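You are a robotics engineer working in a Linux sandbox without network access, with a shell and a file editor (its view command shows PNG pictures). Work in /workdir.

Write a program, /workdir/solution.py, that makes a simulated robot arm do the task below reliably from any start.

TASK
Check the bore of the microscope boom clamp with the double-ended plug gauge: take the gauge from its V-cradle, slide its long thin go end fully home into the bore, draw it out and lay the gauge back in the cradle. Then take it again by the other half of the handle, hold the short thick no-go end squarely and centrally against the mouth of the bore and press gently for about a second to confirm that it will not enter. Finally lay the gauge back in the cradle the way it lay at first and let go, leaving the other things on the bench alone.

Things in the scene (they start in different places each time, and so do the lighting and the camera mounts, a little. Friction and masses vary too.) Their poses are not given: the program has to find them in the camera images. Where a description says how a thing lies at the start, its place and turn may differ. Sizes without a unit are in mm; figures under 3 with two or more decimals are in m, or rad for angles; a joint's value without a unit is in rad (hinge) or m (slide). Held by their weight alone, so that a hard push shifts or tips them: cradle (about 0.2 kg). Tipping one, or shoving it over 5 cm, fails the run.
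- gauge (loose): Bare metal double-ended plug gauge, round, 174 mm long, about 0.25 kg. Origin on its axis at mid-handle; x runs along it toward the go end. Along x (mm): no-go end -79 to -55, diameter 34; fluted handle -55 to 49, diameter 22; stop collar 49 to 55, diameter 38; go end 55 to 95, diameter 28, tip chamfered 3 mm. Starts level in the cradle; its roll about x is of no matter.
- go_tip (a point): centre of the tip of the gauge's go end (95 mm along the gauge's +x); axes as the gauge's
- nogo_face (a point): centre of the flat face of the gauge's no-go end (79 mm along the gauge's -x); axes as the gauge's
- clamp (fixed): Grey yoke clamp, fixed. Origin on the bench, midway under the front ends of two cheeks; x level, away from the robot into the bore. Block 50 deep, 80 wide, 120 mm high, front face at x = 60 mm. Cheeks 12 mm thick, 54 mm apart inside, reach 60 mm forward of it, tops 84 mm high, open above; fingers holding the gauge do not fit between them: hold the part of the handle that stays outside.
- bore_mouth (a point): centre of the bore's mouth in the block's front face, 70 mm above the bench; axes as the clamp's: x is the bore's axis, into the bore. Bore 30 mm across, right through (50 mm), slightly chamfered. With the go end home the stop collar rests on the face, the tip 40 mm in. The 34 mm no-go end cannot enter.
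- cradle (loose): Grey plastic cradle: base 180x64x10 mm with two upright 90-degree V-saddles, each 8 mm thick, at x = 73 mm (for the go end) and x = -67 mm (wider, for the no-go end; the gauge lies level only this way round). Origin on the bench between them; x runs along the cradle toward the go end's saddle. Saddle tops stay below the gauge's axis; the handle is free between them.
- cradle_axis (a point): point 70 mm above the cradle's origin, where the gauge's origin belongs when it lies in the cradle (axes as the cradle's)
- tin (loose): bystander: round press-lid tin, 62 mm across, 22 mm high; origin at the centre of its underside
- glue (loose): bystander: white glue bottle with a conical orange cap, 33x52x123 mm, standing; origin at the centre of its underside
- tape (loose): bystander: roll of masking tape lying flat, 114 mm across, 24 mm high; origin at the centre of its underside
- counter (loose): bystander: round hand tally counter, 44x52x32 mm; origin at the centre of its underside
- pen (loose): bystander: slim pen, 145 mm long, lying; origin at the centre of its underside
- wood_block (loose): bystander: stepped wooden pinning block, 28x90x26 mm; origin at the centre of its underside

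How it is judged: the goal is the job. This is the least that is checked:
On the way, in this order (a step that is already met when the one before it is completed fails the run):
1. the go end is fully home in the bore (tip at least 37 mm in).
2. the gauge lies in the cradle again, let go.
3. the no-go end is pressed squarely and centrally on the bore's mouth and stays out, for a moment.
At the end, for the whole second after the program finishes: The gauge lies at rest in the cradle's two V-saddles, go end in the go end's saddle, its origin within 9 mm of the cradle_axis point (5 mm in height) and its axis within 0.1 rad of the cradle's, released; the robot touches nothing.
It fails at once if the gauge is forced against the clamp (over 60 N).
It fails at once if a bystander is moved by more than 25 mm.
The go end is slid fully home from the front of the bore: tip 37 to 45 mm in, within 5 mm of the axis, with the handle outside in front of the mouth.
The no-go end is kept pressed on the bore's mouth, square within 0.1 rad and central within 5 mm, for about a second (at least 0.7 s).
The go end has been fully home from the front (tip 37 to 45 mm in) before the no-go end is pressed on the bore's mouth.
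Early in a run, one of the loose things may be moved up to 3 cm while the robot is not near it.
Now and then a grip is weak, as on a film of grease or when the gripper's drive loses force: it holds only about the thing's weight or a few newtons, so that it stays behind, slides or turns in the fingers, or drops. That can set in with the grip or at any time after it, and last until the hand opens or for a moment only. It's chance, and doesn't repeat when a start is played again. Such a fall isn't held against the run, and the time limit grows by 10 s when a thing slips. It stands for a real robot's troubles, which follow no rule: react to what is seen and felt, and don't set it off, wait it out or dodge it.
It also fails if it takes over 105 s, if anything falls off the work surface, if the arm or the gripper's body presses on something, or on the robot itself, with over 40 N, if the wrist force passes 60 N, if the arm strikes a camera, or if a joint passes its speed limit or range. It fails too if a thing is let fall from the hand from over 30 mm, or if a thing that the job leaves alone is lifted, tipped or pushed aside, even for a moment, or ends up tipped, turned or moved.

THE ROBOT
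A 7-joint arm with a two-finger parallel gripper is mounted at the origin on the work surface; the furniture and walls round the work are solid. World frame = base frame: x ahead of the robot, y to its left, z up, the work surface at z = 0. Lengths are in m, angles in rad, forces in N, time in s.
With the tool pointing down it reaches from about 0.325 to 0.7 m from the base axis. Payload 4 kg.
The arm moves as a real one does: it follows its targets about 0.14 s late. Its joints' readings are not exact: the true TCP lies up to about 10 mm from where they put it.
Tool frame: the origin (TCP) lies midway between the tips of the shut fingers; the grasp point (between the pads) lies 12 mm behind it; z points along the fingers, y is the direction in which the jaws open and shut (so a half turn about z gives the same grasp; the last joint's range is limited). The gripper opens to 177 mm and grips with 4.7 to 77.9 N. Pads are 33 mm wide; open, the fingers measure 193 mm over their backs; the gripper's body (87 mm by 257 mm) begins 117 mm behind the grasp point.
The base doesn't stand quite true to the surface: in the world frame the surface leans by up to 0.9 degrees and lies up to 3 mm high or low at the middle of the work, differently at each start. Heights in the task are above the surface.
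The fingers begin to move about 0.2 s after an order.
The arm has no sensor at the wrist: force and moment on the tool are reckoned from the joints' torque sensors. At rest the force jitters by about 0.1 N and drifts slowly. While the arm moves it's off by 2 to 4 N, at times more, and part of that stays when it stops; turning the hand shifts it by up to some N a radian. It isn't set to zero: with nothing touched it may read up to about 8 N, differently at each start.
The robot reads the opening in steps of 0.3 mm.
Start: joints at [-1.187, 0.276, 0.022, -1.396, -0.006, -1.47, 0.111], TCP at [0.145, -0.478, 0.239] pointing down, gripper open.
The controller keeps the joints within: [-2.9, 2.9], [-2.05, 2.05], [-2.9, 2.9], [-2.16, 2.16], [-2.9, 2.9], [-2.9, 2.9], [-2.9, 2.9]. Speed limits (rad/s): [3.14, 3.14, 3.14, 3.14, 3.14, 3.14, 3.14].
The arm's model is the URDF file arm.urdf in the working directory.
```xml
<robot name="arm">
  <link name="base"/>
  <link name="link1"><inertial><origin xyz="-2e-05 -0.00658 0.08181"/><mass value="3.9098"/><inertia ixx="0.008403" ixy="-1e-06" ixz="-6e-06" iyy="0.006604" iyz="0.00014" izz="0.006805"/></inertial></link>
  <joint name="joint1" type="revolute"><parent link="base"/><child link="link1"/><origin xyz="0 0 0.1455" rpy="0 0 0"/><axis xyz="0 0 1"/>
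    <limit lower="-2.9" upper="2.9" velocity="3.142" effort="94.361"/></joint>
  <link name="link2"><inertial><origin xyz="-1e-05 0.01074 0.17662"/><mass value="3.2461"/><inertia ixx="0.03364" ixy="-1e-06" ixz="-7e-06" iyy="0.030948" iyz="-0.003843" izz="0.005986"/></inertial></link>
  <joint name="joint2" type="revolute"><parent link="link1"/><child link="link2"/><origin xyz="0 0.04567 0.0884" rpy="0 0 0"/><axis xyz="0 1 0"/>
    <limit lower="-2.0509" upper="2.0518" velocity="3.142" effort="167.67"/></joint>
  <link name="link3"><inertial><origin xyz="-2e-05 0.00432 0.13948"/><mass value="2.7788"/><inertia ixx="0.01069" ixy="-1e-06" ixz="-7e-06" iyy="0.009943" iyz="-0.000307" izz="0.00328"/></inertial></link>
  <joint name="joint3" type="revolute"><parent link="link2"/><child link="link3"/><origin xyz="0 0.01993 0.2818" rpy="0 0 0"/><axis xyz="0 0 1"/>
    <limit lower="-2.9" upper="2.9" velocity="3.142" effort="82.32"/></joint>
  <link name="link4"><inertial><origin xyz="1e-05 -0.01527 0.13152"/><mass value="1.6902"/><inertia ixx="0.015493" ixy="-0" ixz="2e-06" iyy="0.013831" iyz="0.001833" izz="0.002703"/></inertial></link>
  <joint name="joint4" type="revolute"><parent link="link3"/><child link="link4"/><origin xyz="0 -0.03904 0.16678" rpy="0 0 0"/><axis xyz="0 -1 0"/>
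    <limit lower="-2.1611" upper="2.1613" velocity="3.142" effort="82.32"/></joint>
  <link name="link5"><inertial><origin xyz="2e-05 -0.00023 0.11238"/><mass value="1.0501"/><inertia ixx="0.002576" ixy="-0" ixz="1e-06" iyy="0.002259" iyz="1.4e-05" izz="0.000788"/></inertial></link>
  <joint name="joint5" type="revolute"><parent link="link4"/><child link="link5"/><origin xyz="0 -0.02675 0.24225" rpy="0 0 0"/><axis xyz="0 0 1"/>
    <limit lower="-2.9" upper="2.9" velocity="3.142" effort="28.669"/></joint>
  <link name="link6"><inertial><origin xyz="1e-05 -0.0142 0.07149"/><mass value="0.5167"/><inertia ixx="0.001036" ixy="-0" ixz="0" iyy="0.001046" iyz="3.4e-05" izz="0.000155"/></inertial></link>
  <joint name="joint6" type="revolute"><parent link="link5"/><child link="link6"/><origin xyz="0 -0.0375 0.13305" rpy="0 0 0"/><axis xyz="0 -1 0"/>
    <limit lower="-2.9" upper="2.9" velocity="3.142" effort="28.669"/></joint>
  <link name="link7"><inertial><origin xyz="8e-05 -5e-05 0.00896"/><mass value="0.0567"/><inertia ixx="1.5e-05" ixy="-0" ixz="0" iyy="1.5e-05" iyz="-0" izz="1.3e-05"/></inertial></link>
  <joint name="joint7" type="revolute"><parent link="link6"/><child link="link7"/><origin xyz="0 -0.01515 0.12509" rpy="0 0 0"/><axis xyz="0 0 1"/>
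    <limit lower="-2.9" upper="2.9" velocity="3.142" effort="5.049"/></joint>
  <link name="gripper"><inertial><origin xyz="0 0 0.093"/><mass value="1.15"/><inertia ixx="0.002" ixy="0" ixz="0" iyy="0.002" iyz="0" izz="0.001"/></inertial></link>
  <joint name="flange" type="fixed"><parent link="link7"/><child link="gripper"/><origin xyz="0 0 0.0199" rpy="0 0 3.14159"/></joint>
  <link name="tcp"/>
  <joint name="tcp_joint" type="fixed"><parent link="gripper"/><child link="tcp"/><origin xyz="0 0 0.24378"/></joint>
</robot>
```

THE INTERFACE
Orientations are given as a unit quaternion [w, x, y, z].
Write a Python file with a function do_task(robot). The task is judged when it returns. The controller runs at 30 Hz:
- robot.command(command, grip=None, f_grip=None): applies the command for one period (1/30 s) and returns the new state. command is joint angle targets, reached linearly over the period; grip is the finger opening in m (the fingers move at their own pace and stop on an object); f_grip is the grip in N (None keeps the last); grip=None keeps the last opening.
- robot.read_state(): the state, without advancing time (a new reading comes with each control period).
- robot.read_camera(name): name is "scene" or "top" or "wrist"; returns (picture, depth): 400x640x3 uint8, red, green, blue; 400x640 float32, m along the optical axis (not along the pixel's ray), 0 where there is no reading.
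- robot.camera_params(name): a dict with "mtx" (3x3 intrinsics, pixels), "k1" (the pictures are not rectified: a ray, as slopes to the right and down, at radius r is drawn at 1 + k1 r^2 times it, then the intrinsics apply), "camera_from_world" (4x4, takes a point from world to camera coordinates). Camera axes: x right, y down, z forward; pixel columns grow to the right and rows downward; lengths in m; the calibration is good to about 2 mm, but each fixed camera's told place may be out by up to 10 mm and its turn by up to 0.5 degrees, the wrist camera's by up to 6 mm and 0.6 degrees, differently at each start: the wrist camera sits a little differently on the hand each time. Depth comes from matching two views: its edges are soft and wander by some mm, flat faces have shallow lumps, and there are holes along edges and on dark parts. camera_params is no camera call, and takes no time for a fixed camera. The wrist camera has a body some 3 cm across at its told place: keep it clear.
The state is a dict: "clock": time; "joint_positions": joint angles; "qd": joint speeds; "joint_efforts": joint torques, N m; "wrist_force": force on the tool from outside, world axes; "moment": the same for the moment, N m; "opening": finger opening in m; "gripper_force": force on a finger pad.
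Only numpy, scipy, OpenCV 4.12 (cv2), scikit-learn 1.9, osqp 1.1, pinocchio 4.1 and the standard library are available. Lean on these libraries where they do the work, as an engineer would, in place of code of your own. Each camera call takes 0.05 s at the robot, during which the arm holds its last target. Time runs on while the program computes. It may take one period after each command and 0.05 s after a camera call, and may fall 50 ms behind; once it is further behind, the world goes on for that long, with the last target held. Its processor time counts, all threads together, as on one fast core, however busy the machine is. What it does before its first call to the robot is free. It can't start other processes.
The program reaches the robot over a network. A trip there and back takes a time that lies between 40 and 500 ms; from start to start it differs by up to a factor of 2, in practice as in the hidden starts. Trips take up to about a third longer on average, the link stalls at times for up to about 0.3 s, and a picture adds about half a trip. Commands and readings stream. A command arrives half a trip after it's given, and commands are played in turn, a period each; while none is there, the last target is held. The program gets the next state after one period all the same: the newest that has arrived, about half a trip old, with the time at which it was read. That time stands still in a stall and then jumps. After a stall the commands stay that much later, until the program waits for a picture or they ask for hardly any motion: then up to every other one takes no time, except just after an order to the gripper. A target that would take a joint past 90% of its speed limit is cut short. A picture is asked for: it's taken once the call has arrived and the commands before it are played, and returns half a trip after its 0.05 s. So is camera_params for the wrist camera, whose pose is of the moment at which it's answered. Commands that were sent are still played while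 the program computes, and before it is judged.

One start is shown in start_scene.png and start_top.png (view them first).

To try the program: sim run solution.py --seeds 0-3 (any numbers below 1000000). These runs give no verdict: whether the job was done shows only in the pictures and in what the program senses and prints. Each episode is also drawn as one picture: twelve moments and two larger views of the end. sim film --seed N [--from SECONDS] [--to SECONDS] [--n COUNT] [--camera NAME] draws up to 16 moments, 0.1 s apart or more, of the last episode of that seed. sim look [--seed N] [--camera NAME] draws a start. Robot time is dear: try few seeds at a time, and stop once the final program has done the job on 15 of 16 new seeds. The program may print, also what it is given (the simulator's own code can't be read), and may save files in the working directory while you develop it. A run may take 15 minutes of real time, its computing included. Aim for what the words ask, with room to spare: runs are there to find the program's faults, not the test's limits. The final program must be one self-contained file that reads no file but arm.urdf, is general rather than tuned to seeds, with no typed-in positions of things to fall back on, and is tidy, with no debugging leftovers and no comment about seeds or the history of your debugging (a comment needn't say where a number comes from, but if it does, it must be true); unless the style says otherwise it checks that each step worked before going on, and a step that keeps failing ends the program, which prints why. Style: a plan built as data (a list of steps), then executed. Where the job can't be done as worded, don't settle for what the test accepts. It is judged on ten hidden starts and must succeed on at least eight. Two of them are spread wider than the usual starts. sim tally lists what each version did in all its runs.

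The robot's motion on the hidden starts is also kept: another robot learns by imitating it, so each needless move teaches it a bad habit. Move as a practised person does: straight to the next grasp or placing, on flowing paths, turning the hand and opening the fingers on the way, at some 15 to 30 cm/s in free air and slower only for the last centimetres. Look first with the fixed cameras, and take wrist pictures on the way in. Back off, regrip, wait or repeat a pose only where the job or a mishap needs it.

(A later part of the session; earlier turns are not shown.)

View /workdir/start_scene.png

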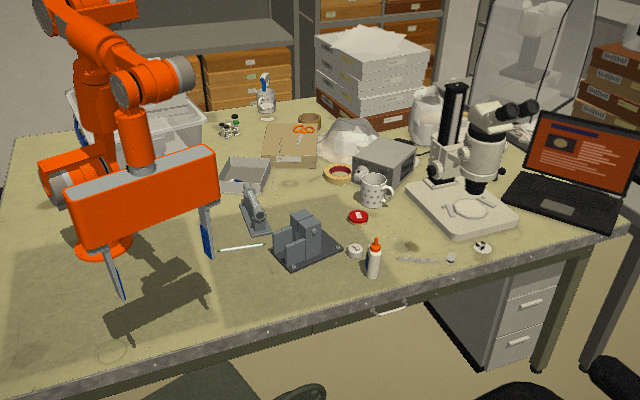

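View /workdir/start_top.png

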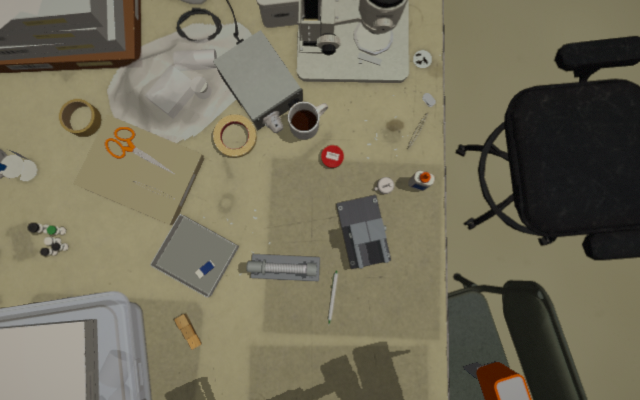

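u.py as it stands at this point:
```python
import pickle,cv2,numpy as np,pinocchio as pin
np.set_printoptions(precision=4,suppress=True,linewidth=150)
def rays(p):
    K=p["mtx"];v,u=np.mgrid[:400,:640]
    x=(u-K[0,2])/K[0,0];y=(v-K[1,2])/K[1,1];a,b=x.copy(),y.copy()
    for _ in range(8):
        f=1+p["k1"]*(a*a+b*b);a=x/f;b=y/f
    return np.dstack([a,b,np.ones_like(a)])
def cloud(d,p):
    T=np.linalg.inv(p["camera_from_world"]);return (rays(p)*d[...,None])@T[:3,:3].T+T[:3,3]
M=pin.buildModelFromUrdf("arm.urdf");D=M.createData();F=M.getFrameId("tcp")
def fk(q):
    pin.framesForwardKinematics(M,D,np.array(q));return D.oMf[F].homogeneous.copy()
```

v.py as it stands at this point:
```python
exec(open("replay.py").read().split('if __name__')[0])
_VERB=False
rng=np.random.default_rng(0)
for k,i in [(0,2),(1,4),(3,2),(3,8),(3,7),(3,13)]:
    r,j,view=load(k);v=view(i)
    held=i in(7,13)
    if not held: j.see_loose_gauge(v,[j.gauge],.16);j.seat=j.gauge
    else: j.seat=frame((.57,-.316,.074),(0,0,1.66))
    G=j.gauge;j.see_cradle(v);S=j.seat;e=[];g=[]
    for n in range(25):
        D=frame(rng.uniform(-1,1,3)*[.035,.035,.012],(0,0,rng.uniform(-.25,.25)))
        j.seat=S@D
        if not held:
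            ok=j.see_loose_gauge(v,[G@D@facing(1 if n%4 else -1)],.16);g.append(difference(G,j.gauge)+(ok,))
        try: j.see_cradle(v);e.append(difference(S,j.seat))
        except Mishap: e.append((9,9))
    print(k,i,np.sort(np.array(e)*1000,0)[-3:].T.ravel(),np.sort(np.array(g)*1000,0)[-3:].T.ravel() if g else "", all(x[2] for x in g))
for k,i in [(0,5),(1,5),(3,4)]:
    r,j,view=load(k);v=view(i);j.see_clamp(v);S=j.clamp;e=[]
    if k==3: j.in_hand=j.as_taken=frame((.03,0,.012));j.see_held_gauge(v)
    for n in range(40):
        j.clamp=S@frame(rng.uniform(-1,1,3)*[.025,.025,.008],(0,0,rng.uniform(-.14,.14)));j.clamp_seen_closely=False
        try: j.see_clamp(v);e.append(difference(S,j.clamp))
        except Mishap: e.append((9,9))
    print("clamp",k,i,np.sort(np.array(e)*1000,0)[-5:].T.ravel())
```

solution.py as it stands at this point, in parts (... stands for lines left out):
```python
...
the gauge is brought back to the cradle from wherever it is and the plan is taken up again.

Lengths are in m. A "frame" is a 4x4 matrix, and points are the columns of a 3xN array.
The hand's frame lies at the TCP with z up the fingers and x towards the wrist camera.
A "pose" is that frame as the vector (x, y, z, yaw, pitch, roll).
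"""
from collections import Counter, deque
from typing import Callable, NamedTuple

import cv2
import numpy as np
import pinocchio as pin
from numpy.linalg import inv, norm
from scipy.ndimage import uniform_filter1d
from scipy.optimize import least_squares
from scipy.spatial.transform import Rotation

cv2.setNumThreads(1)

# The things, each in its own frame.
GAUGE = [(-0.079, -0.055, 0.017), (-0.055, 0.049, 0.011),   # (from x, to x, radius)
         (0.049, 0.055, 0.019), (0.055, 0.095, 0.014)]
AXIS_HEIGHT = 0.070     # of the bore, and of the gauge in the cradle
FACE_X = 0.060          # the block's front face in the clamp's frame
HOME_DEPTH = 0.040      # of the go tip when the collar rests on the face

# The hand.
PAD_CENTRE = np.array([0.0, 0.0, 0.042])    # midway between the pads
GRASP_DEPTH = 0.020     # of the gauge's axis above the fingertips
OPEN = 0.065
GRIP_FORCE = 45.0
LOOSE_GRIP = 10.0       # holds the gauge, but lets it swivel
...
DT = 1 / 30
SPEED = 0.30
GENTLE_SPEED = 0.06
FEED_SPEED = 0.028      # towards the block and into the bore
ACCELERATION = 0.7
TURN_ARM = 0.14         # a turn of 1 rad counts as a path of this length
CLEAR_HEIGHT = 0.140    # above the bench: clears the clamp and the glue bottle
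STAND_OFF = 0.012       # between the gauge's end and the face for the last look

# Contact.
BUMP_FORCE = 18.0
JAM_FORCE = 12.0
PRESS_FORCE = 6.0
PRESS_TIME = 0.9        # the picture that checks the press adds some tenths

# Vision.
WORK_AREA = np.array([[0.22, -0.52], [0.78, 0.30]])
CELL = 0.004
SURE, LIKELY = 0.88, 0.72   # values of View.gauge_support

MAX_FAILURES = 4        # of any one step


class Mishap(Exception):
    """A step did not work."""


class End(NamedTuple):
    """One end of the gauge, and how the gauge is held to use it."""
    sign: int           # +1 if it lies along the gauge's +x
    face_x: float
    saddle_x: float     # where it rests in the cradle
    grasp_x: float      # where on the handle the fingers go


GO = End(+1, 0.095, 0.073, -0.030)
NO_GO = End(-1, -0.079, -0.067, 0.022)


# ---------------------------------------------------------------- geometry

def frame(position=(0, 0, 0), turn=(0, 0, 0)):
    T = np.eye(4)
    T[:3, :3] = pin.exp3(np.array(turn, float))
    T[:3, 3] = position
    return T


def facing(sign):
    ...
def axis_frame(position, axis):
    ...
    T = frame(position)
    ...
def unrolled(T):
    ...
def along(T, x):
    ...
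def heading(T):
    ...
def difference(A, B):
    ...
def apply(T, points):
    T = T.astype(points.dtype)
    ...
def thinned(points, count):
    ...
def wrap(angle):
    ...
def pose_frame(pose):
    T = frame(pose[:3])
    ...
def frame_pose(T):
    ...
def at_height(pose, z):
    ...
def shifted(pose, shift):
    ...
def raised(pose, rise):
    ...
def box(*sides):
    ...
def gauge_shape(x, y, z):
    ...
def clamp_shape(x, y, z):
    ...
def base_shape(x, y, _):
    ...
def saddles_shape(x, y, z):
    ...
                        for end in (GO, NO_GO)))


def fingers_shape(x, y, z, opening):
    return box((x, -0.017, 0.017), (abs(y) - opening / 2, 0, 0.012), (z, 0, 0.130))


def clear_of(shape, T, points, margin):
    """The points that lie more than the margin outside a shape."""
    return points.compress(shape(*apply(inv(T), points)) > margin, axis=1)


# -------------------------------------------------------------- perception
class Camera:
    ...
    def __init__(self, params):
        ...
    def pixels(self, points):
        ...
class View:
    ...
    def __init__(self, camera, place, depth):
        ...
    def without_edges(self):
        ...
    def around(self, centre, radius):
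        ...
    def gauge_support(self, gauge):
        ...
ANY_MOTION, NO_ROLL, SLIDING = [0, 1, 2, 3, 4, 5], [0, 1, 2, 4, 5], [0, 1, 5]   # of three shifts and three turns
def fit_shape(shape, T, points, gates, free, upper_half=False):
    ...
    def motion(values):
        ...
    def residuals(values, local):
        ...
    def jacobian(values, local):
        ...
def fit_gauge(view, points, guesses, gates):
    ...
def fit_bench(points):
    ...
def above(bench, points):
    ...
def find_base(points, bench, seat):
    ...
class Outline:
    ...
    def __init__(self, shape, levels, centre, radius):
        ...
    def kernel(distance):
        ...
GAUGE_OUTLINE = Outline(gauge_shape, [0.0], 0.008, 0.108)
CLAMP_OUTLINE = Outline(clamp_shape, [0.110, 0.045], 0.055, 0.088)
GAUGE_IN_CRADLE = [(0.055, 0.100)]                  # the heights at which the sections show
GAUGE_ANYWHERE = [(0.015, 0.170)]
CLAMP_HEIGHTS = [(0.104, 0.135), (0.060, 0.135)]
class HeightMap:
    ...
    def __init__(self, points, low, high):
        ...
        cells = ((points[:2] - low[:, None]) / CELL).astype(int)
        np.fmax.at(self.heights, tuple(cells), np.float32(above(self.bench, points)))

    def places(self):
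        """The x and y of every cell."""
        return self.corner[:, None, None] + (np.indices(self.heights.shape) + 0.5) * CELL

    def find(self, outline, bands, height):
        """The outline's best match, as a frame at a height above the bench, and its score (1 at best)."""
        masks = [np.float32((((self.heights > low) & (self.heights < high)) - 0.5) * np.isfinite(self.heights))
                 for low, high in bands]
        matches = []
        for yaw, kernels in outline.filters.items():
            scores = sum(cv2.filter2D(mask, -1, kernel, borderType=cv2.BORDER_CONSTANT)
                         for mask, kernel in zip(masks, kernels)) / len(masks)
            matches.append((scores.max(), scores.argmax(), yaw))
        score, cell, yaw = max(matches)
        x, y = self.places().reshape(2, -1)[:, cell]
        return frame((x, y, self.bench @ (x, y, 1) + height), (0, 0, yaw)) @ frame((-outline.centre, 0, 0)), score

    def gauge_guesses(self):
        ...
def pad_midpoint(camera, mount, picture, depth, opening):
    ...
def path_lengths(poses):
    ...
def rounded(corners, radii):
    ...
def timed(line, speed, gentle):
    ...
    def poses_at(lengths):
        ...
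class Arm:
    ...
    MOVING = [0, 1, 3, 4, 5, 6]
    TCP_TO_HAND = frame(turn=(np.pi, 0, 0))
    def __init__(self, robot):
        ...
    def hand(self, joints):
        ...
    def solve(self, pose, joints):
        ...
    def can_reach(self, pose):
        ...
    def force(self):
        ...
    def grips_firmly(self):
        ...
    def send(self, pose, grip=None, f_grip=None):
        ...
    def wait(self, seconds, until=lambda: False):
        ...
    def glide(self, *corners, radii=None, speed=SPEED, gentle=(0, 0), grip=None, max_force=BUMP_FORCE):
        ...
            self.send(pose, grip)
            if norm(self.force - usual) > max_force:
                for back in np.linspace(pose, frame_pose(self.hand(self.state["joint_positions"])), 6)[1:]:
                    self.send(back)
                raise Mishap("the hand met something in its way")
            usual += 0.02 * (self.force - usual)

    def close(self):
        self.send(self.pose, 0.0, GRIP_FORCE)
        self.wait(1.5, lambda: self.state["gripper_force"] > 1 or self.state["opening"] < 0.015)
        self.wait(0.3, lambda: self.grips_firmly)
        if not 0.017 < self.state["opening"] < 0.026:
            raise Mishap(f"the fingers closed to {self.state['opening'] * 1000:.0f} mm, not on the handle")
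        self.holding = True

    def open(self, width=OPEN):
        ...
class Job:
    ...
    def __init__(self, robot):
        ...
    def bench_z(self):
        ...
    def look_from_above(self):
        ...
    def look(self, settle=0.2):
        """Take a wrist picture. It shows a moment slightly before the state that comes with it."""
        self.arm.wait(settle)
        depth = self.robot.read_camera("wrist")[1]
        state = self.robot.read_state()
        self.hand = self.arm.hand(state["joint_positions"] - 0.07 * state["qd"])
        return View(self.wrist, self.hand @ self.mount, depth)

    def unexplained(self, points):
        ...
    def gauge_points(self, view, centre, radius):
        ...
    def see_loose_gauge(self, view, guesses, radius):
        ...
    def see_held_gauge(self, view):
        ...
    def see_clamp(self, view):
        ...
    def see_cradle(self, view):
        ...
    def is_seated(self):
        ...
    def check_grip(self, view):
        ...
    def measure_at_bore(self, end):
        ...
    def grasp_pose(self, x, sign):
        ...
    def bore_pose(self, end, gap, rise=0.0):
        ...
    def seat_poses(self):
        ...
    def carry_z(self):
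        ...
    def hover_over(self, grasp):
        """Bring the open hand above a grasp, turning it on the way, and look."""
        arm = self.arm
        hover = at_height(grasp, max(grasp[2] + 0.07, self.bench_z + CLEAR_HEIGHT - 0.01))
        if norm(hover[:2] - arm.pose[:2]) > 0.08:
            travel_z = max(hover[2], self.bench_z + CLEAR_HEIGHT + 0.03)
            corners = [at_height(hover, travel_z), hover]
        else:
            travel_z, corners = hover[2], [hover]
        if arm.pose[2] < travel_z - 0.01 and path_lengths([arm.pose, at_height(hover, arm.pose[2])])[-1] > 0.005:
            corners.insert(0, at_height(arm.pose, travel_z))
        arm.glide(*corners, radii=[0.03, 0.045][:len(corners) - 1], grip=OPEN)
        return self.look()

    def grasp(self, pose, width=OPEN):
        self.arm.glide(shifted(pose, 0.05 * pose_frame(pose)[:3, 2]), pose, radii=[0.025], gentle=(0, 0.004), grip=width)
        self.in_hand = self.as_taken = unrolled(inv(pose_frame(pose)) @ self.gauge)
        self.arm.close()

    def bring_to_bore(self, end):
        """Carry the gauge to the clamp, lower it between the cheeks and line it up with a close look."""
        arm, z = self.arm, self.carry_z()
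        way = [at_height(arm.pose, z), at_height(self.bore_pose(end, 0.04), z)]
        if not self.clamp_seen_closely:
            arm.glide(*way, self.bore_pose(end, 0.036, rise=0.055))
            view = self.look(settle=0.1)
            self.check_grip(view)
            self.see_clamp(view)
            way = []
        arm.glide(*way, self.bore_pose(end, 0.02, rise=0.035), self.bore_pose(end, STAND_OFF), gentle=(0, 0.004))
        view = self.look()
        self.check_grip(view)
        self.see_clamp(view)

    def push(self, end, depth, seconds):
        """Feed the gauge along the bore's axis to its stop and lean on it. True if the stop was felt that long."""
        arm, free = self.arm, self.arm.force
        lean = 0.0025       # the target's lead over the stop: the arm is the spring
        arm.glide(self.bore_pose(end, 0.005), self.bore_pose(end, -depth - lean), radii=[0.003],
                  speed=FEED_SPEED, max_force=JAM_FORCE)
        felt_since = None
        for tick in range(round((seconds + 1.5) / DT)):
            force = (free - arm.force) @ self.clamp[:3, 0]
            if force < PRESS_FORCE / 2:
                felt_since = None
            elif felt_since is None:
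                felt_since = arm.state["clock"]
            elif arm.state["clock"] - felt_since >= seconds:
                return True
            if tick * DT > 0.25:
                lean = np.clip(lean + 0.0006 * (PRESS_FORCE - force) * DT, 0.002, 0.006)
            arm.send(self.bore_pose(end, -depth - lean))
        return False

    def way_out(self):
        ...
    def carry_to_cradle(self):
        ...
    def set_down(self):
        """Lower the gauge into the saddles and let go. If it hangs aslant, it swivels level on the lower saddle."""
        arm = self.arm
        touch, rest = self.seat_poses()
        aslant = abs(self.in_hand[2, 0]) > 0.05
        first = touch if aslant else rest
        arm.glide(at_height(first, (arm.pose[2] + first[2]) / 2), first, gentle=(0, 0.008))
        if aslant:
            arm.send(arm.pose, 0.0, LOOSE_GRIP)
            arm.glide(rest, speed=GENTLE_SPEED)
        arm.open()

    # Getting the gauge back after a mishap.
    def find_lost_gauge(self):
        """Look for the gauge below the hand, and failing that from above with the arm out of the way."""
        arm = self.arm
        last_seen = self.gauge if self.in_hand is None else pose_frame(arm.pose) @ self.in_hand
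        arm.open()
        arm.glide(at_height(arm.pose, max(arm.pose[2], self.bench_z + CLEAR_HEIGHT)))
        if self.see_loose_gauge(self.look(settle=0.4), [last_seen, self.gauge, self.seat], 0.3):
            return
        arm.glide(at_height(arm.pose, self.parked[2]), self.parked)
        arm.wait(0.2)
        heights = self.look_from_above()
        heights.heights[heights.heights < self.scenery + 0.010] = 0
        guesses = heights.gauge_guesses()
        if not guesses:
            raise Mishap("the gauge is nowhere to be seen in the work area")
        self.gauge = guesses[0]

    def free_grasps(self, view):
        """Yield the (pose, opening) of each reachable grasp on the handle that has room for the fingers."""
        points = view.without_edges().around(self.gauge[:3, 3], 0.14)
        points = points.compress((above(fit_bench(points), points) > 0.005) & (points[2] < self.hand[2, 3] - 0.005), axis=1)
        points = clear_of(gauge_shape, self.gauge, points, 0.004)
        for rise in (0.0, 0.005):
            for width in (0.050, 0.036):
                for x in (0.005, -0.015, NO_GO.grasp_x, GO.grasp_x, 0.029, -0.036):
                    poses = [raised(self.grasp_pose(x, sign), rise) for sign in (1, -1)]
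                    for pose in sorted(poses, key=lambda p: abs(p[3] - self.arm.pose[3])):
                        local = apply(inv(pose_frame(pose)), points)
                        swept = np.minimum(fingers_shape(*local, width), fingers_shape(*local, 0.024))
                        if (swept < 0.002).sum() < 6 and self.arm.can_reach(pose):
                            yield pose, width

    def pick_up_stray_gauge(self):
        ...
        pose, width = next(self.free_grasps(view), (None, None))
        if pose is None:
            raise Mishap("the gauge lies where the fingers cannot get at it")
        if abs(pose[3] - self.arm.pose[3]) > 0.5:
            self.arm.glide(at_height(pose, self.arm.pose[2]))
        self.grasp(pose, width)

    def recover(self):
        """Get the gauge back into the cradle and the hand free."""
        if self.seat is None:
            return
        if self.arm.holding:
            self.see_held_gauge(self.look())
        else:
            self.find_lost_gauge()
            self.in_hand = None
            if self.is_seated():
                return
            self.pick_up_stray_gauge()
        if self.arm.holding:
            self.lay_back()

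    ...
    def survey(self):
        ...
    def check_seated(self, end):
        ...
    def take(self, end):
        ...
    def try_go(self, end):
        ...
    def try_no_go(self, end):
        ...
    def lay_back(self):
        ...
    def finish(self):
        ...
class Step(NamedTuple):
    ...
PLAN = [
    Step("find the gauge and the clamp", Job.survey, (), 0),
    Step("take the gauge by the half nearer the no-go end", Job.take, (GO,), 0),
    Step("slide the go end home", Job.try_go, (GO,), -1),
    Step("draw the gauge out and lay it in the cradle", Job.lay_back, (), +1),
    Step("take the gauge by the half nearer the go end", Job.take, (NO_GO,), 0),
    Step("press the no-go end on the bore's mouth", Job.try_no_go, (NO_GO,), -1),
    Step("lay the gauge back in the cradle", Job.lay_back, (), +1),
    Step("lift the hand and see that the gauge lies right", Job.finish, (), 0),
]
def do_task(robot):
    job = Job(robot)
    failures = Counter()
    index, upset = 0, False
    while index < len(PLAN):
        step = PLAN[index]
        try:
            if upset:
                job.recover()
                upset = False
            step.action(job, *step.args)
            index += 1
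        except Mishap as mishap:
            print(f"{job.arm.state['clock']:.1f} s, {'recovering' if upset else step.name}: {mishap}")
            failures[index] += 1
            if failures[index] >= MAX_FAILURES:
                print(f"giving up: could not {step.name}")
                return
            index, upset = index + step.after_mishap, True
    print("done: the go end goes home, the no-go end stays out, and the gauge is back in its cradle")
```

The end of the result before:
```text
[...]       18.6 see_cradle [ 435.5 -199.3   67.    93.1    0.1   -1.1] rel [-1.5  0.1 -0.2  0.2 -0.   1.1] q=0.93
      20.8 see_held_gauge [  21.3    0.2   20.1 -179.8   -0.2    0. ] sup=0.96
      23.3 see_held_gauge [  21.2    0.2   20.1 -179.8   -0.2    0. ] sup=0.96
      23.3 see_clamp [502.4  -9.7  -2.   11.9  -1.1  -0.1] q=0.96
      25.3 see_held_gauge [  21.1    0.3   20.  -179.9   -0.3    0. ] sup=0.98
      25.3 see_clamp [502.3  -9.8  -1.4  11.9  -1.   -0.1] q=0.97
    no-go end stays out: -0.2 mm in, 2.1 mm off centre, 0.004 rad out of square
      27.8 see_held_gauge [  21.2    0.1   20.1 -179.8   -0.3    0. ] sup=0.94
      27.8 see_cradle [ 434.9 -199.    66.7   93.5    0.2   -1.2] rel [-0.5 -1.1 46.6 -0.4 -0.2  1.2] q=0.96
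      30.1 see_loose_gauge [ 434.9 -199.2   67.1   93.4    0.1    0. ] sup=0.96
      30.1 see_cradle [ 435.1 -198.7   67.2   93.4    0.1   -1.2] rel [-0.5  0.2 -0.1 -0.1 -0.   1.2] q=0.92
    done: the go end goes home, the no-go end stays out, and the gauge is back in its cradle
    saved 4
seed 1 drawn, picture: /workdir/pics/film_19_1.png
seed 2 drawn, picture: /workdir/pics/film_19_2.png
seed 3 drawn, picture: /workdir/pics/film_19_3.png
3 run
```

```bash
cd /workdir; python - <<'E'
s=open("solution.py").read()
def rep(a,b):
    global s
    assert s.count(a)==1,a
    s=s.replace(a,b)
rep('0.07 * state["qd"]','0.09 * state["qd"]')
rep("STAND_OFF =","LOOK_HEIGHT = 0.135     # of the fingertips above the bench, when looking for the gauge\nSTAND_OFF =")
rep("self.bench_z + CLEAR_HEIGHT - 0.01","self.bench_z + LOOK_HEIGHT")
rep("max(arm.pose[2], self.bench_z + CLEAR_HEIGHT)","max(arm.pose[2], self.bench_z + LOOK_HEIGHT)")
rep("MAX_FAILURES = 4 ","MAX_FAILURES = 5 ")
rep('''        arm.glide(self.bore_pose(end, 0.005), self.bore_pose(end, -depth - lean), radii=[0.003],
                  speed=FEED_SPEED, max_force=JAM_FORCE)
''','''
        def leaning():
            return self.bore_pose(end, -depth - lean, rise=SAG * lean)

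        arm.glide(self.bore_pose(end, 0.005), leaning(), radii=[0.003], speed=FEED_SPEED, max_force=JAM_FORCE)
''')
rep("arm.send(self.bore_pose(end, -depth - lean))","arm.send(leaning())")
rep("PRESS_TIME =","SAG = 0.3               # pushing level, the hand sinks by this share of what the arm yields\nPRESS_TIME =")
open("solution.py","w").write(s)
E
cat > fault.py <<'E'


# FAULT=(method, nth call, delay s, grip, force, duration s)
_F={"t":None,"n":0,"on":False}
def _hook():
    f=getattr(Job,FAULT[0])
    def g(s,*a):
        _F["n"]+=1
        if _F["n"]==FAULT[1]: _F["t"]=-round(FAULT[2]*30)
        return f(s,*a)
    setattr(Job,FAULT[0],g)
_hook()
_cmd=_Rec.command
def _c(s,c,grip=None,f_grip=None):
    if _F["t"] is not None:
        if _F["t"]>=0 and grip is not None and grip>0: _F["t"]=None
        else:
            if _F["t"]==0: grip,f_grip=FAULT[3:5];print("FAULT at",s.r.read_state()["clock"])
            if _F["t"]==round(FAULT[5]*30): grip,f_grip=0.,45.;_F["t"]=None
            else: _F["t"]+=1
    return _cmd(s,c,grip,f_grip)
_Rec.command=_c
E
cat > ft.sh <<'E'
n=$1; shift
(cat solution.py dbg.py rec.py; echo "FAULT=($1)"; cat fault.py) > dev$n.py; sim run dev$n.py --seeds $n-$n
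E
bash ft.sh 4 '"bring_to_bore",1,0.9,.03,45,.2'; bash ft.sh 5 '"carry_to_cradle",1,0.0,.03,45,1.3'
```

```text
seed 4: ran (17.02 s, 0.43 s of it while the program computed)
  peaks (forces smoothed over 0.04 s; joint_speed as a share of its limit): {'wrist_N': 3.49, 'joint_speed': 0.64}
  printed:
      3.6 see_loose_gauge [ 478.5 -188.3   75.3   94.3    0.8    0. ] sc=0.93 sc=0.86 sup=1.00
      3.6 see_cradle [ 478.8 -191.5   75.5   94.4    0.8    0.7] rel [ 3.3  0.  -0.2 -0.1  0.  -0.7] q=0.93
      6.0 see_held_gauge [30.6  0.4 20.1  0.1  0.2  0. ] sup=1.00
    FAULT at 7.25
    7.9 s, slide the go end home: the gauge has left the fingers
      8.8 see_loose_gauge [383.3  38.9  23.6  32.4  -0.2   0. ] sup=0.00 sc=0.76 sup=0.93
      10.1 see_loose_gauge [384.   39.   23.7  32.4  -0.3   0. ] sup=1.00
    10.1 s, recovering: the gauge lies where the fingers cannot get at it
      10.8 see_loose_gauge [383.9  38.9  23.7  32.5  -0.2   0. ] sup=1.00
      11.4 see_loose_gauge [383.9  38.7  23.7  32.5  -0.3   0. ] sup=1.00
    11.4 s, recovering: the gauge lies where the fingers cannot get at it
      12.1 see_loose_gauge [384.2  39.   23.7  32.4  -0.3  -0. ] sup=1.00
      12.8 see_loose_gauge [383.9  38.9  23.6  32.4  -0.3   0. ] sup=0.98
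    12.8 s, recovering: the gauge lies where the fingers cannot get at it
      13.5 see_loose_gauge [384.   38.9  23.6  32.5  -0.3   0. ] sup=1.00
      14.1 see_loose_gauge [384.1  38.9  23.6  32.6  -0.3   0. ] sup=1.00
    14.1 s, recovering: the gauge lies where the fingers cannot get at it
      14.8 see_loose_gauge [384.1  38.9  23.6  32.6  -0.3  -0. ] sup=0.98
      15.4 see_loose_gauge [384.2  39.   23.7  32.4  -0.2   0. ] sup=1.00
    15.4 s, recovering: the gauge lies where the fingers cannot get at it
    giving up: could not take the gauge by the half nearer the no-go end
    saved 7
seed 4 drawn, picture: /workdir/pics/film_20_4.png
1 run
seed 5: ran (26.55 s, 0.34 s of it while the program computed)
  peaks (forces smoothed over 0.04 s; joint_speed as a share of its limit): {'wrist_N': 16.42, 'joint_speed': 0.75}
  printed:
      3.6 see_loose_gauge [ 469.4 -285.3   68.9   84.9   -0.3    0. ] sc=0.88 sc=0.79 sup=0.98
      3.6 see_cradle [ 469.2 -287.1   69.    84.7   -0.2    0. ] rel [ 1.8 -0.  -0.2  0.1 -0.1 -0. ] q=0.96
      5.9 see_held_gauge [30.8  0.2 19.9 -0.   0.2 -0. ] sup=0.98
      8.4 see_held_gauge [31.1  0.  19.9 -0.1  0.3 -0. ] sup=1.00
      8.4 see_clamp [532.8  -0.3   1.2   3.8  -0.2   0.1] q=0.97
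      9.6 see_held_gauge [30.9  0.2 19.9 -0.1  0.3  0. ] sup=1.00
      9.6 see_clamp [533.1   0.8   2.5   4.2  -0.4   0.3] q=0.97
      12.5 see_held_gauge [30.8  0.1 20.1 -0.1 -0.1 -0. ] sup=0.98
      12.5 see_clamp [533.    1.    2.7   3.9  -0.3   0.3] q=0.96
    go end home: 39.8 mm in, 0.3 mm off the axis
    FAULT at 12.75
    14.6 s, draw the gauge out and lay it in the cradle: the gauge has left the fingers
      15.5 see_loose_gauge [515.8  -2.9  52.6   4.1 -13.3   0. ] sup=0.07 sc=0.59 sup=1.00
      17.4 see_loose_gauge [516.6  -1.3  53.1   4.  -13.6   0. ] sup=0.94
    19.0 s, recovering: the fingers closed to 50 mm, not on the handle
    20.5 s, recovering: the fingers do not open
    22.0 s, recovering: the fingers do not open
    23.6 s, recovering: the fingers do not open
    25.1 s, recovering: the fingers do not open
    giving up: could not take the gauge by the half nearer the go end
    saved 8
seed 5 drawn, picture: /workdir/pics/film_21_5.png
1 run
```

View /workdir/pics/film_20_4.png

```bash
cd /workdir; cat > v.py <<'E'
from u import *
a=pickle.load(open("data/r7.pkl","rb"));b=pickle.load(open("data/r8.pkl","rb"))
cv2.imwrite("pics/w.png",np.vstack([np.hstack([a["pics"][i]["im"][...,::-1] for i in(4,5)]),np.hstack([b["pics"][i]["im"][...,::-1] for i in(7,8)])]))
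for c,g,f,s in b["log"]:
  if 17.3<s["clock"]<19.6: print(round(s["clock"],2),g,f,(fk(c)[:3,3]*1000).round(1),((fk(c)-fk(s["joint_positions"]))[:3,3]*1000).round(1),s["wrist_force"].round(1),round(s["opening"],4),round(s["gripper_force"],1))
E
python v.py | awk 'NR%2'; sim tally | tail -4
```

View /workdir/pics/w.png

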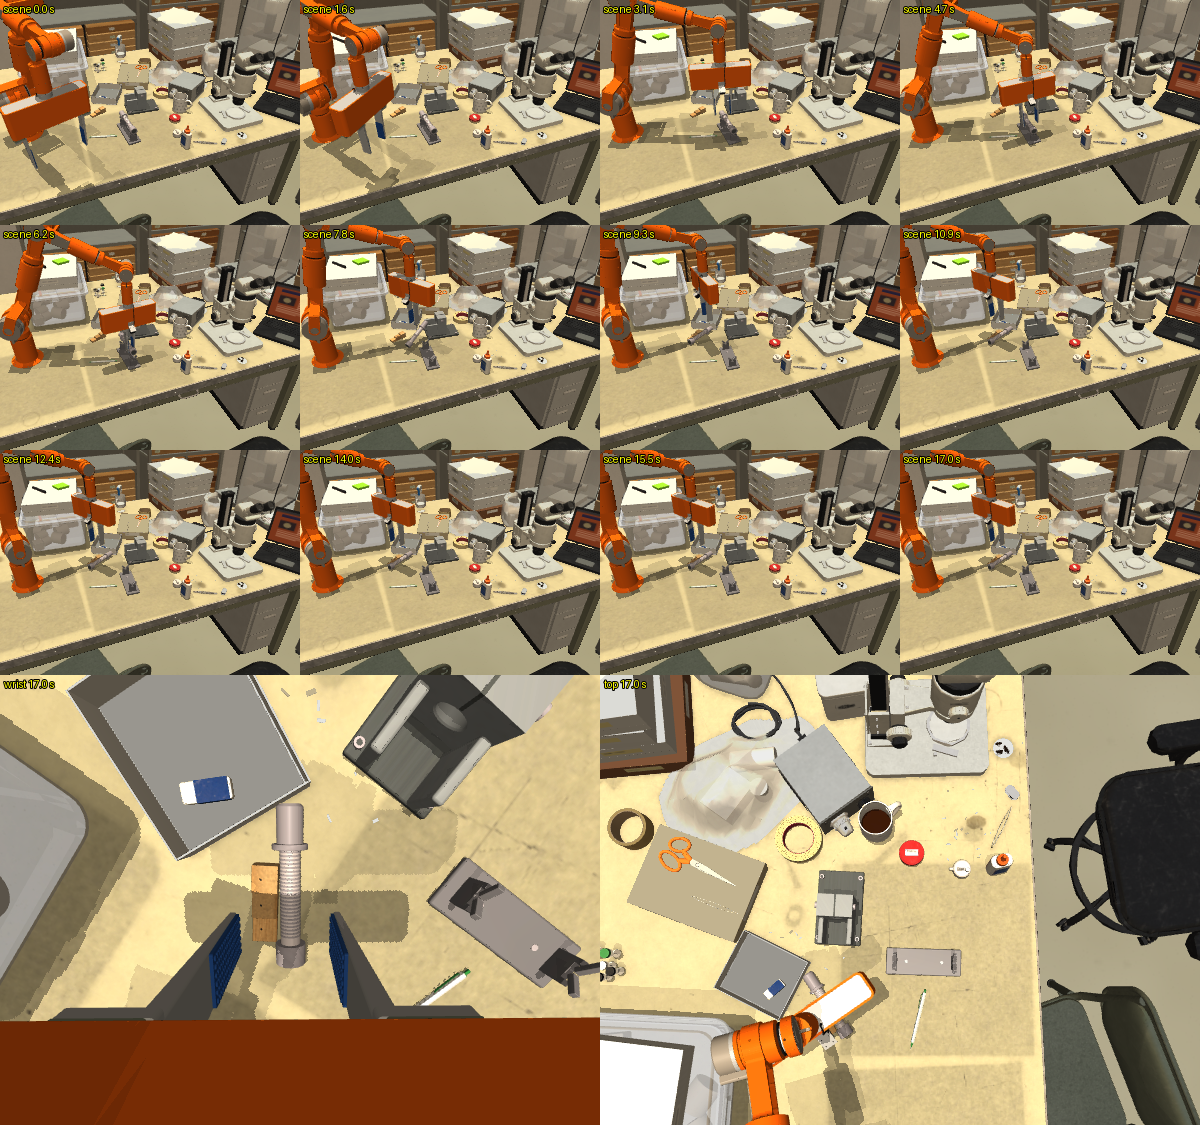

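```text
17.32 None None [515.8  -2.9 134. ] [-0.7  1.2 -6.1] [-0.7 -4.7 -1.9] 0.065 0.0
17.68 0.05 None [515.8  -2.9 133.9] [-0.2  0.3 -0.7] [-0.6 -5.2 -2.1] 0.065 0.0
17.76 0.05 None [515.8  -2.9 133. ] [-0.2  0.3 -1.4] [-0.4 -5.4 -2.2] 0.065 0.0
17.82 0.05 None [515.7  -2.8 130.4] [-0.2  0.3 -3.9] [-0.7 -5.4 -2.2] 0.065 0.0
17.89 0.05 None [515.6  -2.6 125.2] [-0.3  0.4 -8.9] [-0.2 -5.7 -2.3] 0.065 0.0
17.96 0.05 None [515.4  -2.4 117.5] [ -0.6   0.6 -15.9] [-0.1 -4.5 -1.5] 0.065 0.0
18.02 0.05 None [515.1  -2.1 107.1] [ -0.7   0.9 -23.7] [ 0.4 -5.4 -1.7] 0.0648 0.0
18.09 0.05 None [515.1  -1.8  93.9] [ -0.6   1.3 -33.7] [ 0.3 -6.7 -0.6] 0.057 0.0
18.16 0.05 None [516.5  -1.4  78.6] [  0.7   1.5 -44.1] [-0.7 -5.6  0.2] 0.0517 0.0
18.23 0.05 None [519.1  -1.1  64.3] [  3.2   1.6 -51.3] [ 0.6 -6.1 -0. ] 0.0504 0.0
18.29 0.05 None [521.8  -0.9  52.9] [  7.1   1.7 -53. ] [ 0.8 -4.6  0.1] 0.0501 0.0
18.36 0.05 None [523.8  -0.8  44.5] [  9.4   1.5 -49.3] [-1.6 -4.4 -1.4] 0.0501 0.0
18.43 0.05 None [525.1  -0.7  39.1] [ 10.2   1.3 -41.3] [-1.3 -5.3 -1.7] 0.0499 0.0
18.49 0.05 None [525.8  -0.7  36.1] [  9.3   1.1 -32.5] [-1.8 -5.6 -0.2] 0.0499 0.0
18.56 0.05 None [526.1  -0.6  35. ] [  7.1   0.9 -23. ] [-1.6 -5.2 -1.1] 0.0499 0.2
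18.62 0.05 None [526.1  -0.6  34.8] [  6.8   1.  -14.2] [-6.8 -6.   3.5] 0.0499 2.7
18.69 None None [526.1  -0.6  34.8] [ 6.7  1.  -7.6] [-8.6 -5.5  6.2] 0.0499 3.9
18.76 None None [526.1  -0.6  34.8] [ 6.6  1.1 -3.4] [-9.7 -6.7  8.1] 0.0499 4.8
18.82 None None [526.1  -0.6  34.8] [ 6.6  1.1 -1.2] [-11.5  -6.7   9.6] 0.0499 5.3
18.89 None None [526.1  -0.6  34.8] [ 6.6  1.1 -0.1] [-11.5  -5.7  10.7] 0.0499 5.6
18.96 None None [526.1  -0.6  34.8] [6.6 1.1 0.3] [-12.3  -5.6  11.8] 0.0499 5.8
19.02 None None [526.1  -0.6  34.8] [6.6 1.2 1. ] [-8.3 -7.3  1.2] 0.0469 3.4
19.09 None None [526.1  -0.6  34.8] [6.  5.5 1.2] [-5.  -6.4 -3.1] 0.0363 2.1
19.15 None None [526.1  -0.6  34.8] [5.8 8.4 1.1] [ -6.8 -10.3   0.9] 0.0252 4.3
19.23 None None [526.1  -0.6  34.8] [5.7 1.7 1.9] [-5.4 -7.1 -2.1] 0.0214 43.7
19.29 None None [526.1  -0.6  34.8] [5.6 0.8 1.8] [-6.  -4.5 -0.5] 0.0212 44.9
19.36 None None [526.1  -0.6  34.8] [4.  0.1 1.3] [-0.  -2.9 -2.7] 0.0244 0.0
19.43 None None [526.1  -0.6  34.8] [2.9 0.3 1.1] [-0.7 -6.3 -1.7] 0.035 0.3
19.49 None None [526.1  -0.6  34.8] [ 2.9 -1.3  1.1] [-5.3 -2.5  6.3] 0.0396 44.7
19.55 None None [526.1  -0.6  34.8] [ 2.9 -1.3  1.1] [-1.7 -3.2 -0.3] 0.0396 44.4
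version 6, dev.py: 3 runs, on seeds 1-3; peak wrist force 10 N, highest fall 0 mm, largest shift of a thing to be left alone 0 mm
version 7, dev4.py: 1 runs, on seeds 4; peak wrist force 4 N, highest fall 44 mm, largest shift of a thing to be left alone 30 mm
version 8, dev5.py: 1 runs, on seeds 5; peak wrist force 16 N, highest fall 1 mm, largest shift of a thing to be left alone 0 mm
The program as it stands hasn't run.
```

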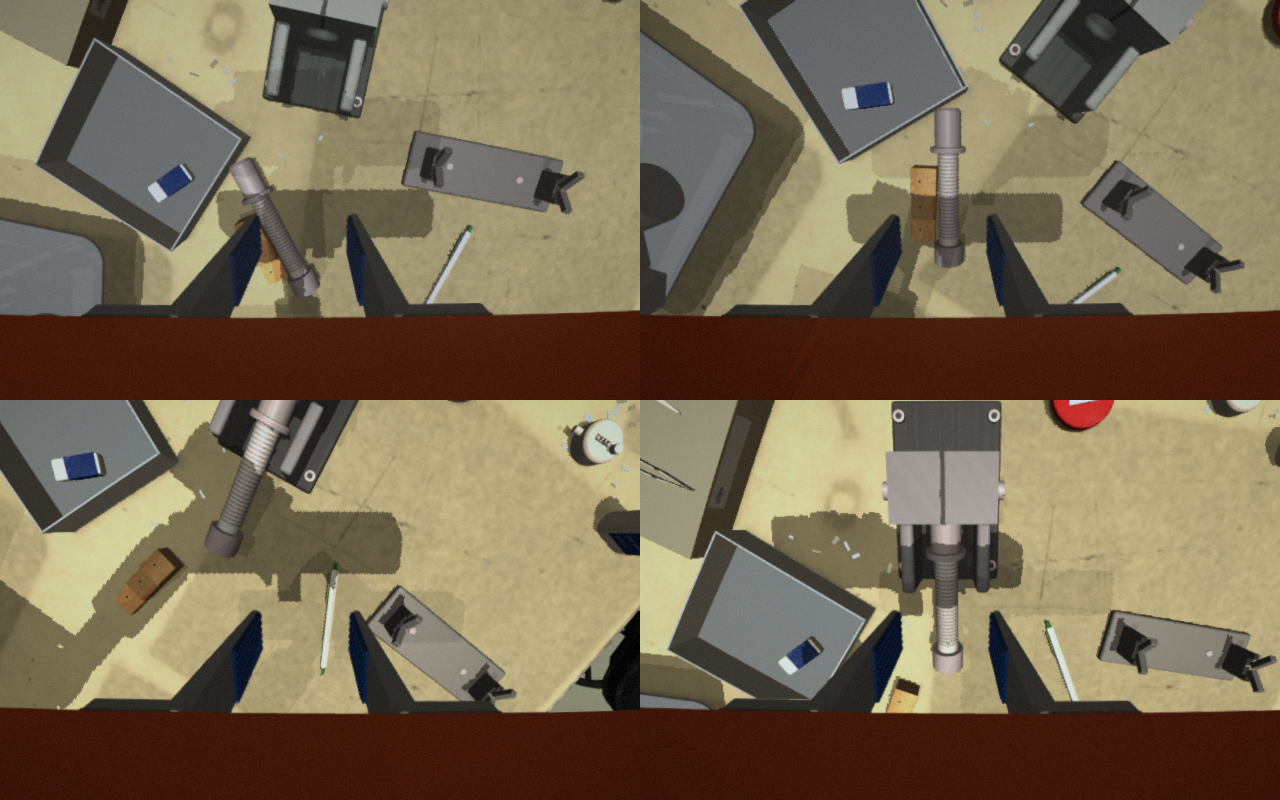

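```bash
cd /workdir; python - <<'E'
s=open("solution.py").read()
def rep(a,b):
    global s
    assert s.count(a)==1,a
    s=s.replace(a,b)
def between(a,b,new):
    global s
    i=s.index(a);j=s.index(b,i);s=s[:i]+new+s[j:]

rep('''def clear_of(''','''def hand_points(opening):
    """Points on the space that the fingers sweep as they close, and on the underside of the gripper's body."""
    sweep = np.linspace(0.012, opening / 2 + 0.012, 6)
    fingers = np.meshgrid(np.linspace(-0.020, 0.020, 9), np.r_[sweep, -sweep], [0, 0.02, 0.05])
    body = np.meshgrid(np.linspace(-0.045, 0.045, 7), np.linspace(-0.13, 0.13, 19), [0.125])
    return np.hstack([np.reshape(part, (3, -1)) for part in (fingers, body)])


def clear_of(''')
rep('''    def find(self, outline''','''    def covers(self, points):
        """Which of the points lie beneath the top of something that stands on the bench."""
        cells = ((points[:2] - self.corner[:, None]) / CELL).astype(int)
        tops = self.heights[tuple(np.clip(cells, 0, np.array(self.heights.shape)[:, None] - 1))]
        return tops > np.maximum(above(self.bench, points) - 0.002, 0.005)

    def find(self, outline''')
between("    def close(self):","# ------",'''    def close(self, diameter=0.022):
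        self.send(self.pose, 0.0, GRIP_FORCE)
        self.wait(1.5, lambda: self.state["opening"] < diameter + 0.002)
        self.wait(0.3, lambda: self.grips_firmly)
        if abs(self.state["opening"] - diameter) > 0.004:
            raise Mishap(f"the fingers closed to {self.state['opening'] * 1000:.0f} mm, not on the gauge")
        self.holding = True

    def release(self):
        """Open just enough to let go. The next move opens the fingers further."""
        self.holding = False
        shut = self.state["opening"]
        self.send(self.pose, shut + 0.014, GRIP_FORCE)
        self.wait(1.2, lambda: self.state["opening"] > shut + 0.003)
        if self.state["opening"] < min(shut + 0.003, 0.030):
            raise Mishap("the fingers do not open")


''')
rep('''            arm.glide(rest, speed=GENTLE_SPEED)
        arm.open()''','''            arm.glide(rest, speed=GENTLE_SPEED)
        arm.release()''')
rep('''        arm.open()
        arm.glide(at_height(arm.pose, max(arm.pose[2], self.bench_z + LOOK_HEIGHT)))
''','''        empty = arm.state["opening"] < 0.015
        if not empty:
            arm.release()
        arm.glide(at_height(arm.pose, max(arm.pose[2], self.bench_z + LOOK_HEIGHT)), grip=OPEN if empty else None)
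''')
between("    def free_grasps","    def recover",'''    def free_grasp(self, view, places):
        """The first reachable grasp at one of the (x, diameter) places with room for the hand: (pose, opening, diameter)."""
        centre = self.gauge[:2, 3]
        points = clear_of(gauge_shape, self.gauge, self.unexplained(view.without_edges().around(centre, 0.22)), 0.004)
        things = HeightMap(points, centre - 0.22, centre + 0.22)
        for rise, play, (x, diameter) in product((0.0, 0.005), (0.028, 0.012), places):
            poses = [raised(self.grasp_pose(x, sign), rise) for sign in (1, -1)]
            for pose in sorted(poses, key=lambda p: abs(p[3] - self.arm.pose[3])):
                hand = apply(pose_frame(pose), hand_points(diameter + play))
                gaps = [shape(*apply(inv(T), hand)).min()
                        for shape, T in ((clamp_shape, self.clamp), (saddles_shape, self.seat))]
                if min(gaps) > 0.003 and not things.covers(hand).any() and self.arm.can_reach(pose):
                    return pose, diameter + play, diameter
        return None

    def watch_stray_gauge(self):
        """Look at the gauge from straight above until it lies still."""
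        for _ in range(6):
            before = self.gauge
            over = [frame_pose(frame(before[:3, 3], (0, 0, heading(before))) @ facing(sign)) for sign in (1, -1)]
            over = [pose for pose in over if self.arm.can_reach(raised(pose, 0.1))]
            if not over:
                raise Hopeless("the gauge lies out of reach")
            view = self.hover_over(min(over, key=lambda pose: abs(pose[3] - self.arm.pose[3])))
            if not self.see_loose_gauge(view, [before], 0.18):
                raise Mishap("the gauge is not where it was seen")
            if difference(before, self.gauge)[0] < 0.006:
                return view
        raise Mishap("the gauge keeps moving")

    def move_into_the_open(self, view):
        """Take a gauge that is hemmed in by one of its ends, and lay it on the nearest bare piece of bench."""
        arm, lying = self.arm, self.gauge
        grasp = self.free_grasp(view, END_PLACES)
        if grasp is None:
            raise Hopeless("the gauge lies where the fingers cannot get at it")
        centre = lying[:2, 3]
        things = HeightMap(clear_of(gauge_shape, lying, view.without_edges().around(centre, 0.3), 0.004),
                           centre - 0.3, centre + 0.3)
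        room = np.reshape(np.meshgrid(np.arange(-0.10, 0.115, CELL), np.arange(-0.05, 0.051, CELL), [-0.018]), (3, -1))
        shifts = sorted(product(np.arange(-0.16, 0.161, 0.02), repeat=2), key=norm)
        for x, y in centre + np.array(shifts):
            spot = frame((x, y, things.bench @ (x, y, 1) + 0.019), (0, 0, heading(lying)))
            pose = frame_pose(spot @ inv(lying) @ pose_frame(grasp[0]))
            if things.bare_share(apply(spot, room)) > 0.6 and arm.can_reach(pose):
                break
        else:
            raise Hopeless("there is no bare piece of bench to move the gauge to")
        self.grasp(*grasp)
        z = self.bench_z + LOOK_HEIGHT
        arm.glide(*(self.way_out() or [at_height(arm.pose, z)]), at_height(pose, z), pose, gentle=(0, 0.008))
        arm.release()
        self.gauge, self.in_hand = spot, None

    def pick_up_stray_gauge(self):
        """Take the gauge by its handle, unless it turns out to lie in the cradle."""
        for _ in range(2):
            view = self.watch_stray_gauge()
            if difference(self.seat, self.gauge)[0] < 0.12:
                self.see_cradle(view)
            if self.is_seated():
                return
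            grasp = self.free_grasp(view, HANDLE_PLACES)
            if grasp:
                return self.grasp(*grasp)
            self.move_into_the_open(view)
        raise Mishap("the gauge's handle is still hemmed in")

''')
between("    def grasp(self","    def bring_to_bore",'''    def grasp(self, pose, opening=OPEN, diameter=HANDLE):
        arm = self.arm
        turn_first = [at_height(pose, arm.pose[2])] if abs(pose[3] - arm.pose[3]) > 0.5 else []
        arm.glide(*turn_first, shifted(pose, 0.05 * pose_frame(pose)[:3, 2]), pose,
                  radii=[0.025] * (1 + len(turn_first)), gentle=(0, 0.004), grip=opening)
        self.in_hand = self.as_taken = unrolled(inv(pose_frame(pose)) @ self.gauge)
        arm.close(diameter)

''')
rep("def close(self, diameter=0.022)","def close(self, diameter)")
rep("AXIS_HEIGHT = 0.070 ","HANDLE = 0.022\nAXIS_HEIGHT = 0.070 ")
rep('''NO_GO = End(-1, -0.079, -0.067, 0.022)
''','''NO_GO = End(-1, -0.079, -0.067, 0.022)

# Where a fallen gauge may be taken, as (x, diameter), best first.
HANDLE_PLACES = [(x, HANDLE) for x in (0.005, -0.015, 0.022, -0.030, 0.029, -0.036)]
END_PLACES = [(0.076, 0.028), (0.088, 0.028), (-0.067, 0.034), (-0.078, 0.034)]
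''')
rep('''class End(''','''class Hopeless(Mishap):
    """Trying again will not help."""


class End(''')
rep("from typing","from itertools import product\nfrom typing")
between("    def covers(","    def find(self",'''    def tops(self, points):
        cells = ((points[:2] - self.corner[:, None]) / CELL).astype(int)
        return self.heights[tuple(np.clip(cells, 0, np.array(self.heights.shape)[:, None] - 1))]

    def covers(self, points):
        """Which of the points lie beneath the top of something that stands on the bench."""
        return self.tops(points) > np.maximum(above(self.bench, points) - 0.002, 0.005)

    def is_bare(self, points):
        """Whether most of these places are seen, and nothing but bench is seen at them."""
        tops = self.tops(points)
        return np.isfinite(tops).mean() > 0.7 and not (abs(tops) > 0.005).any()

''')
rep("things.bare_share(apply(spot, room)) > 0.6","things.is_bare(apply(spot, room))")
rep("np.arange(-0.05, 0.051, CELL), [-0.018])","np.arange(-0.04, 0.041, CELL), [0])")
rep('''        things = HeightMap(clear_of(gauge_shape, lying, view.without_edges().around(centre, 0.3), 0.004),
                           centre - 0.3, centre + 0.3)
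''','''        points = view.without_edges().around(centre, 0.3)
        points = clear_of(gauge_shape, lying, points.compress(points[2] < self.hand[2, 3] - 0.01, axis=1), 0.004)
        things = HeightMap(points, centre - 0.3, centre + 0.3)
''')
rep("            if failures[index] >= MAX_FAILURES:","            if isinstance(mishap, Hopeless) or failures[index] >= MAX_FAILURES:")
rep('''print(f"giving up: could not {step.name}")''','''print("giving up: the job is not done")''')
open("solution.py","w").write(s)
E
cat > v.py <<'E'
exec(open("replay.py").read().split('if __name__')[0])
for k,i,c,G in[(7,5,None,frame((.384,.039,.0237),(0,0,.565))),(8,8,5,frame((.516,-.002,.053),(0,-.23,.07)))]:
    r,j,view=load(k);v=view(2);j.see_loose_gauge(v,[j.gauge],.16);j.seat=j.gauge
    if c: j.see_clamp(view(4))
    v=view(i);j.arm.joints=j.arm.state["joint_positions"];j.arm.pose=frame_pose(j.hand);j.see_loose_gauge(v,[G],.18)
    t=time.process_time()
    for pl in(HANDLE_PLACES,END_PLACES):
        g=j.free_grasp(v,pl);print(g and (_d(inv(j.gauge)@pose_frame(g[0])),g[1:]),time.process_time()-t)
    j.grasp=lambda *g:setattr(j,"in_hand",inv(pose_frame(g[0]))@j.gauge);j.arm.glide=lambda *a,**k:print(np.array(a));j.arm.release=lambda:0
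    try: j.move_into_the_open(v);print(_d(j.gauge),time.process_time()-t)
    except Mishap as e: print(e)
E
python v.py
```

```text
  3.9 see_loose_gauge [ 478.5 -188.3   75.3   94.3    0.8    0. ] sc=0.93 sc=0.86 sup=1.00
  10.4 see_loose_gauge [384.   39.   23.7  32.4  -0.3   0. ] sup=1.00
None 0.12783728900000013
None 0.237651257
the gauge lies where the fingers cannot get at it
  3.9 see_loose_gauge [ 469.4 -285.3   68.9   84.9   -0.3    0. ] sc=0.88 sc=0.79 sup=0.98
  8.7 see_clamp [532.8  -0.4   1.2   3.9  -0.2   0.1] q=0.96
  17.7 see_loose_gauge [516.6  -1.3  53.1   4.  -13.6   0. ] sup=0.94
(array([-15.,   0., -20.,   0.,   0.,   0.]), (0.05, 0.022)) 0.09193915300000022
None 0.26754652000000023
the gauge lies where the fingers cannot get at it
```

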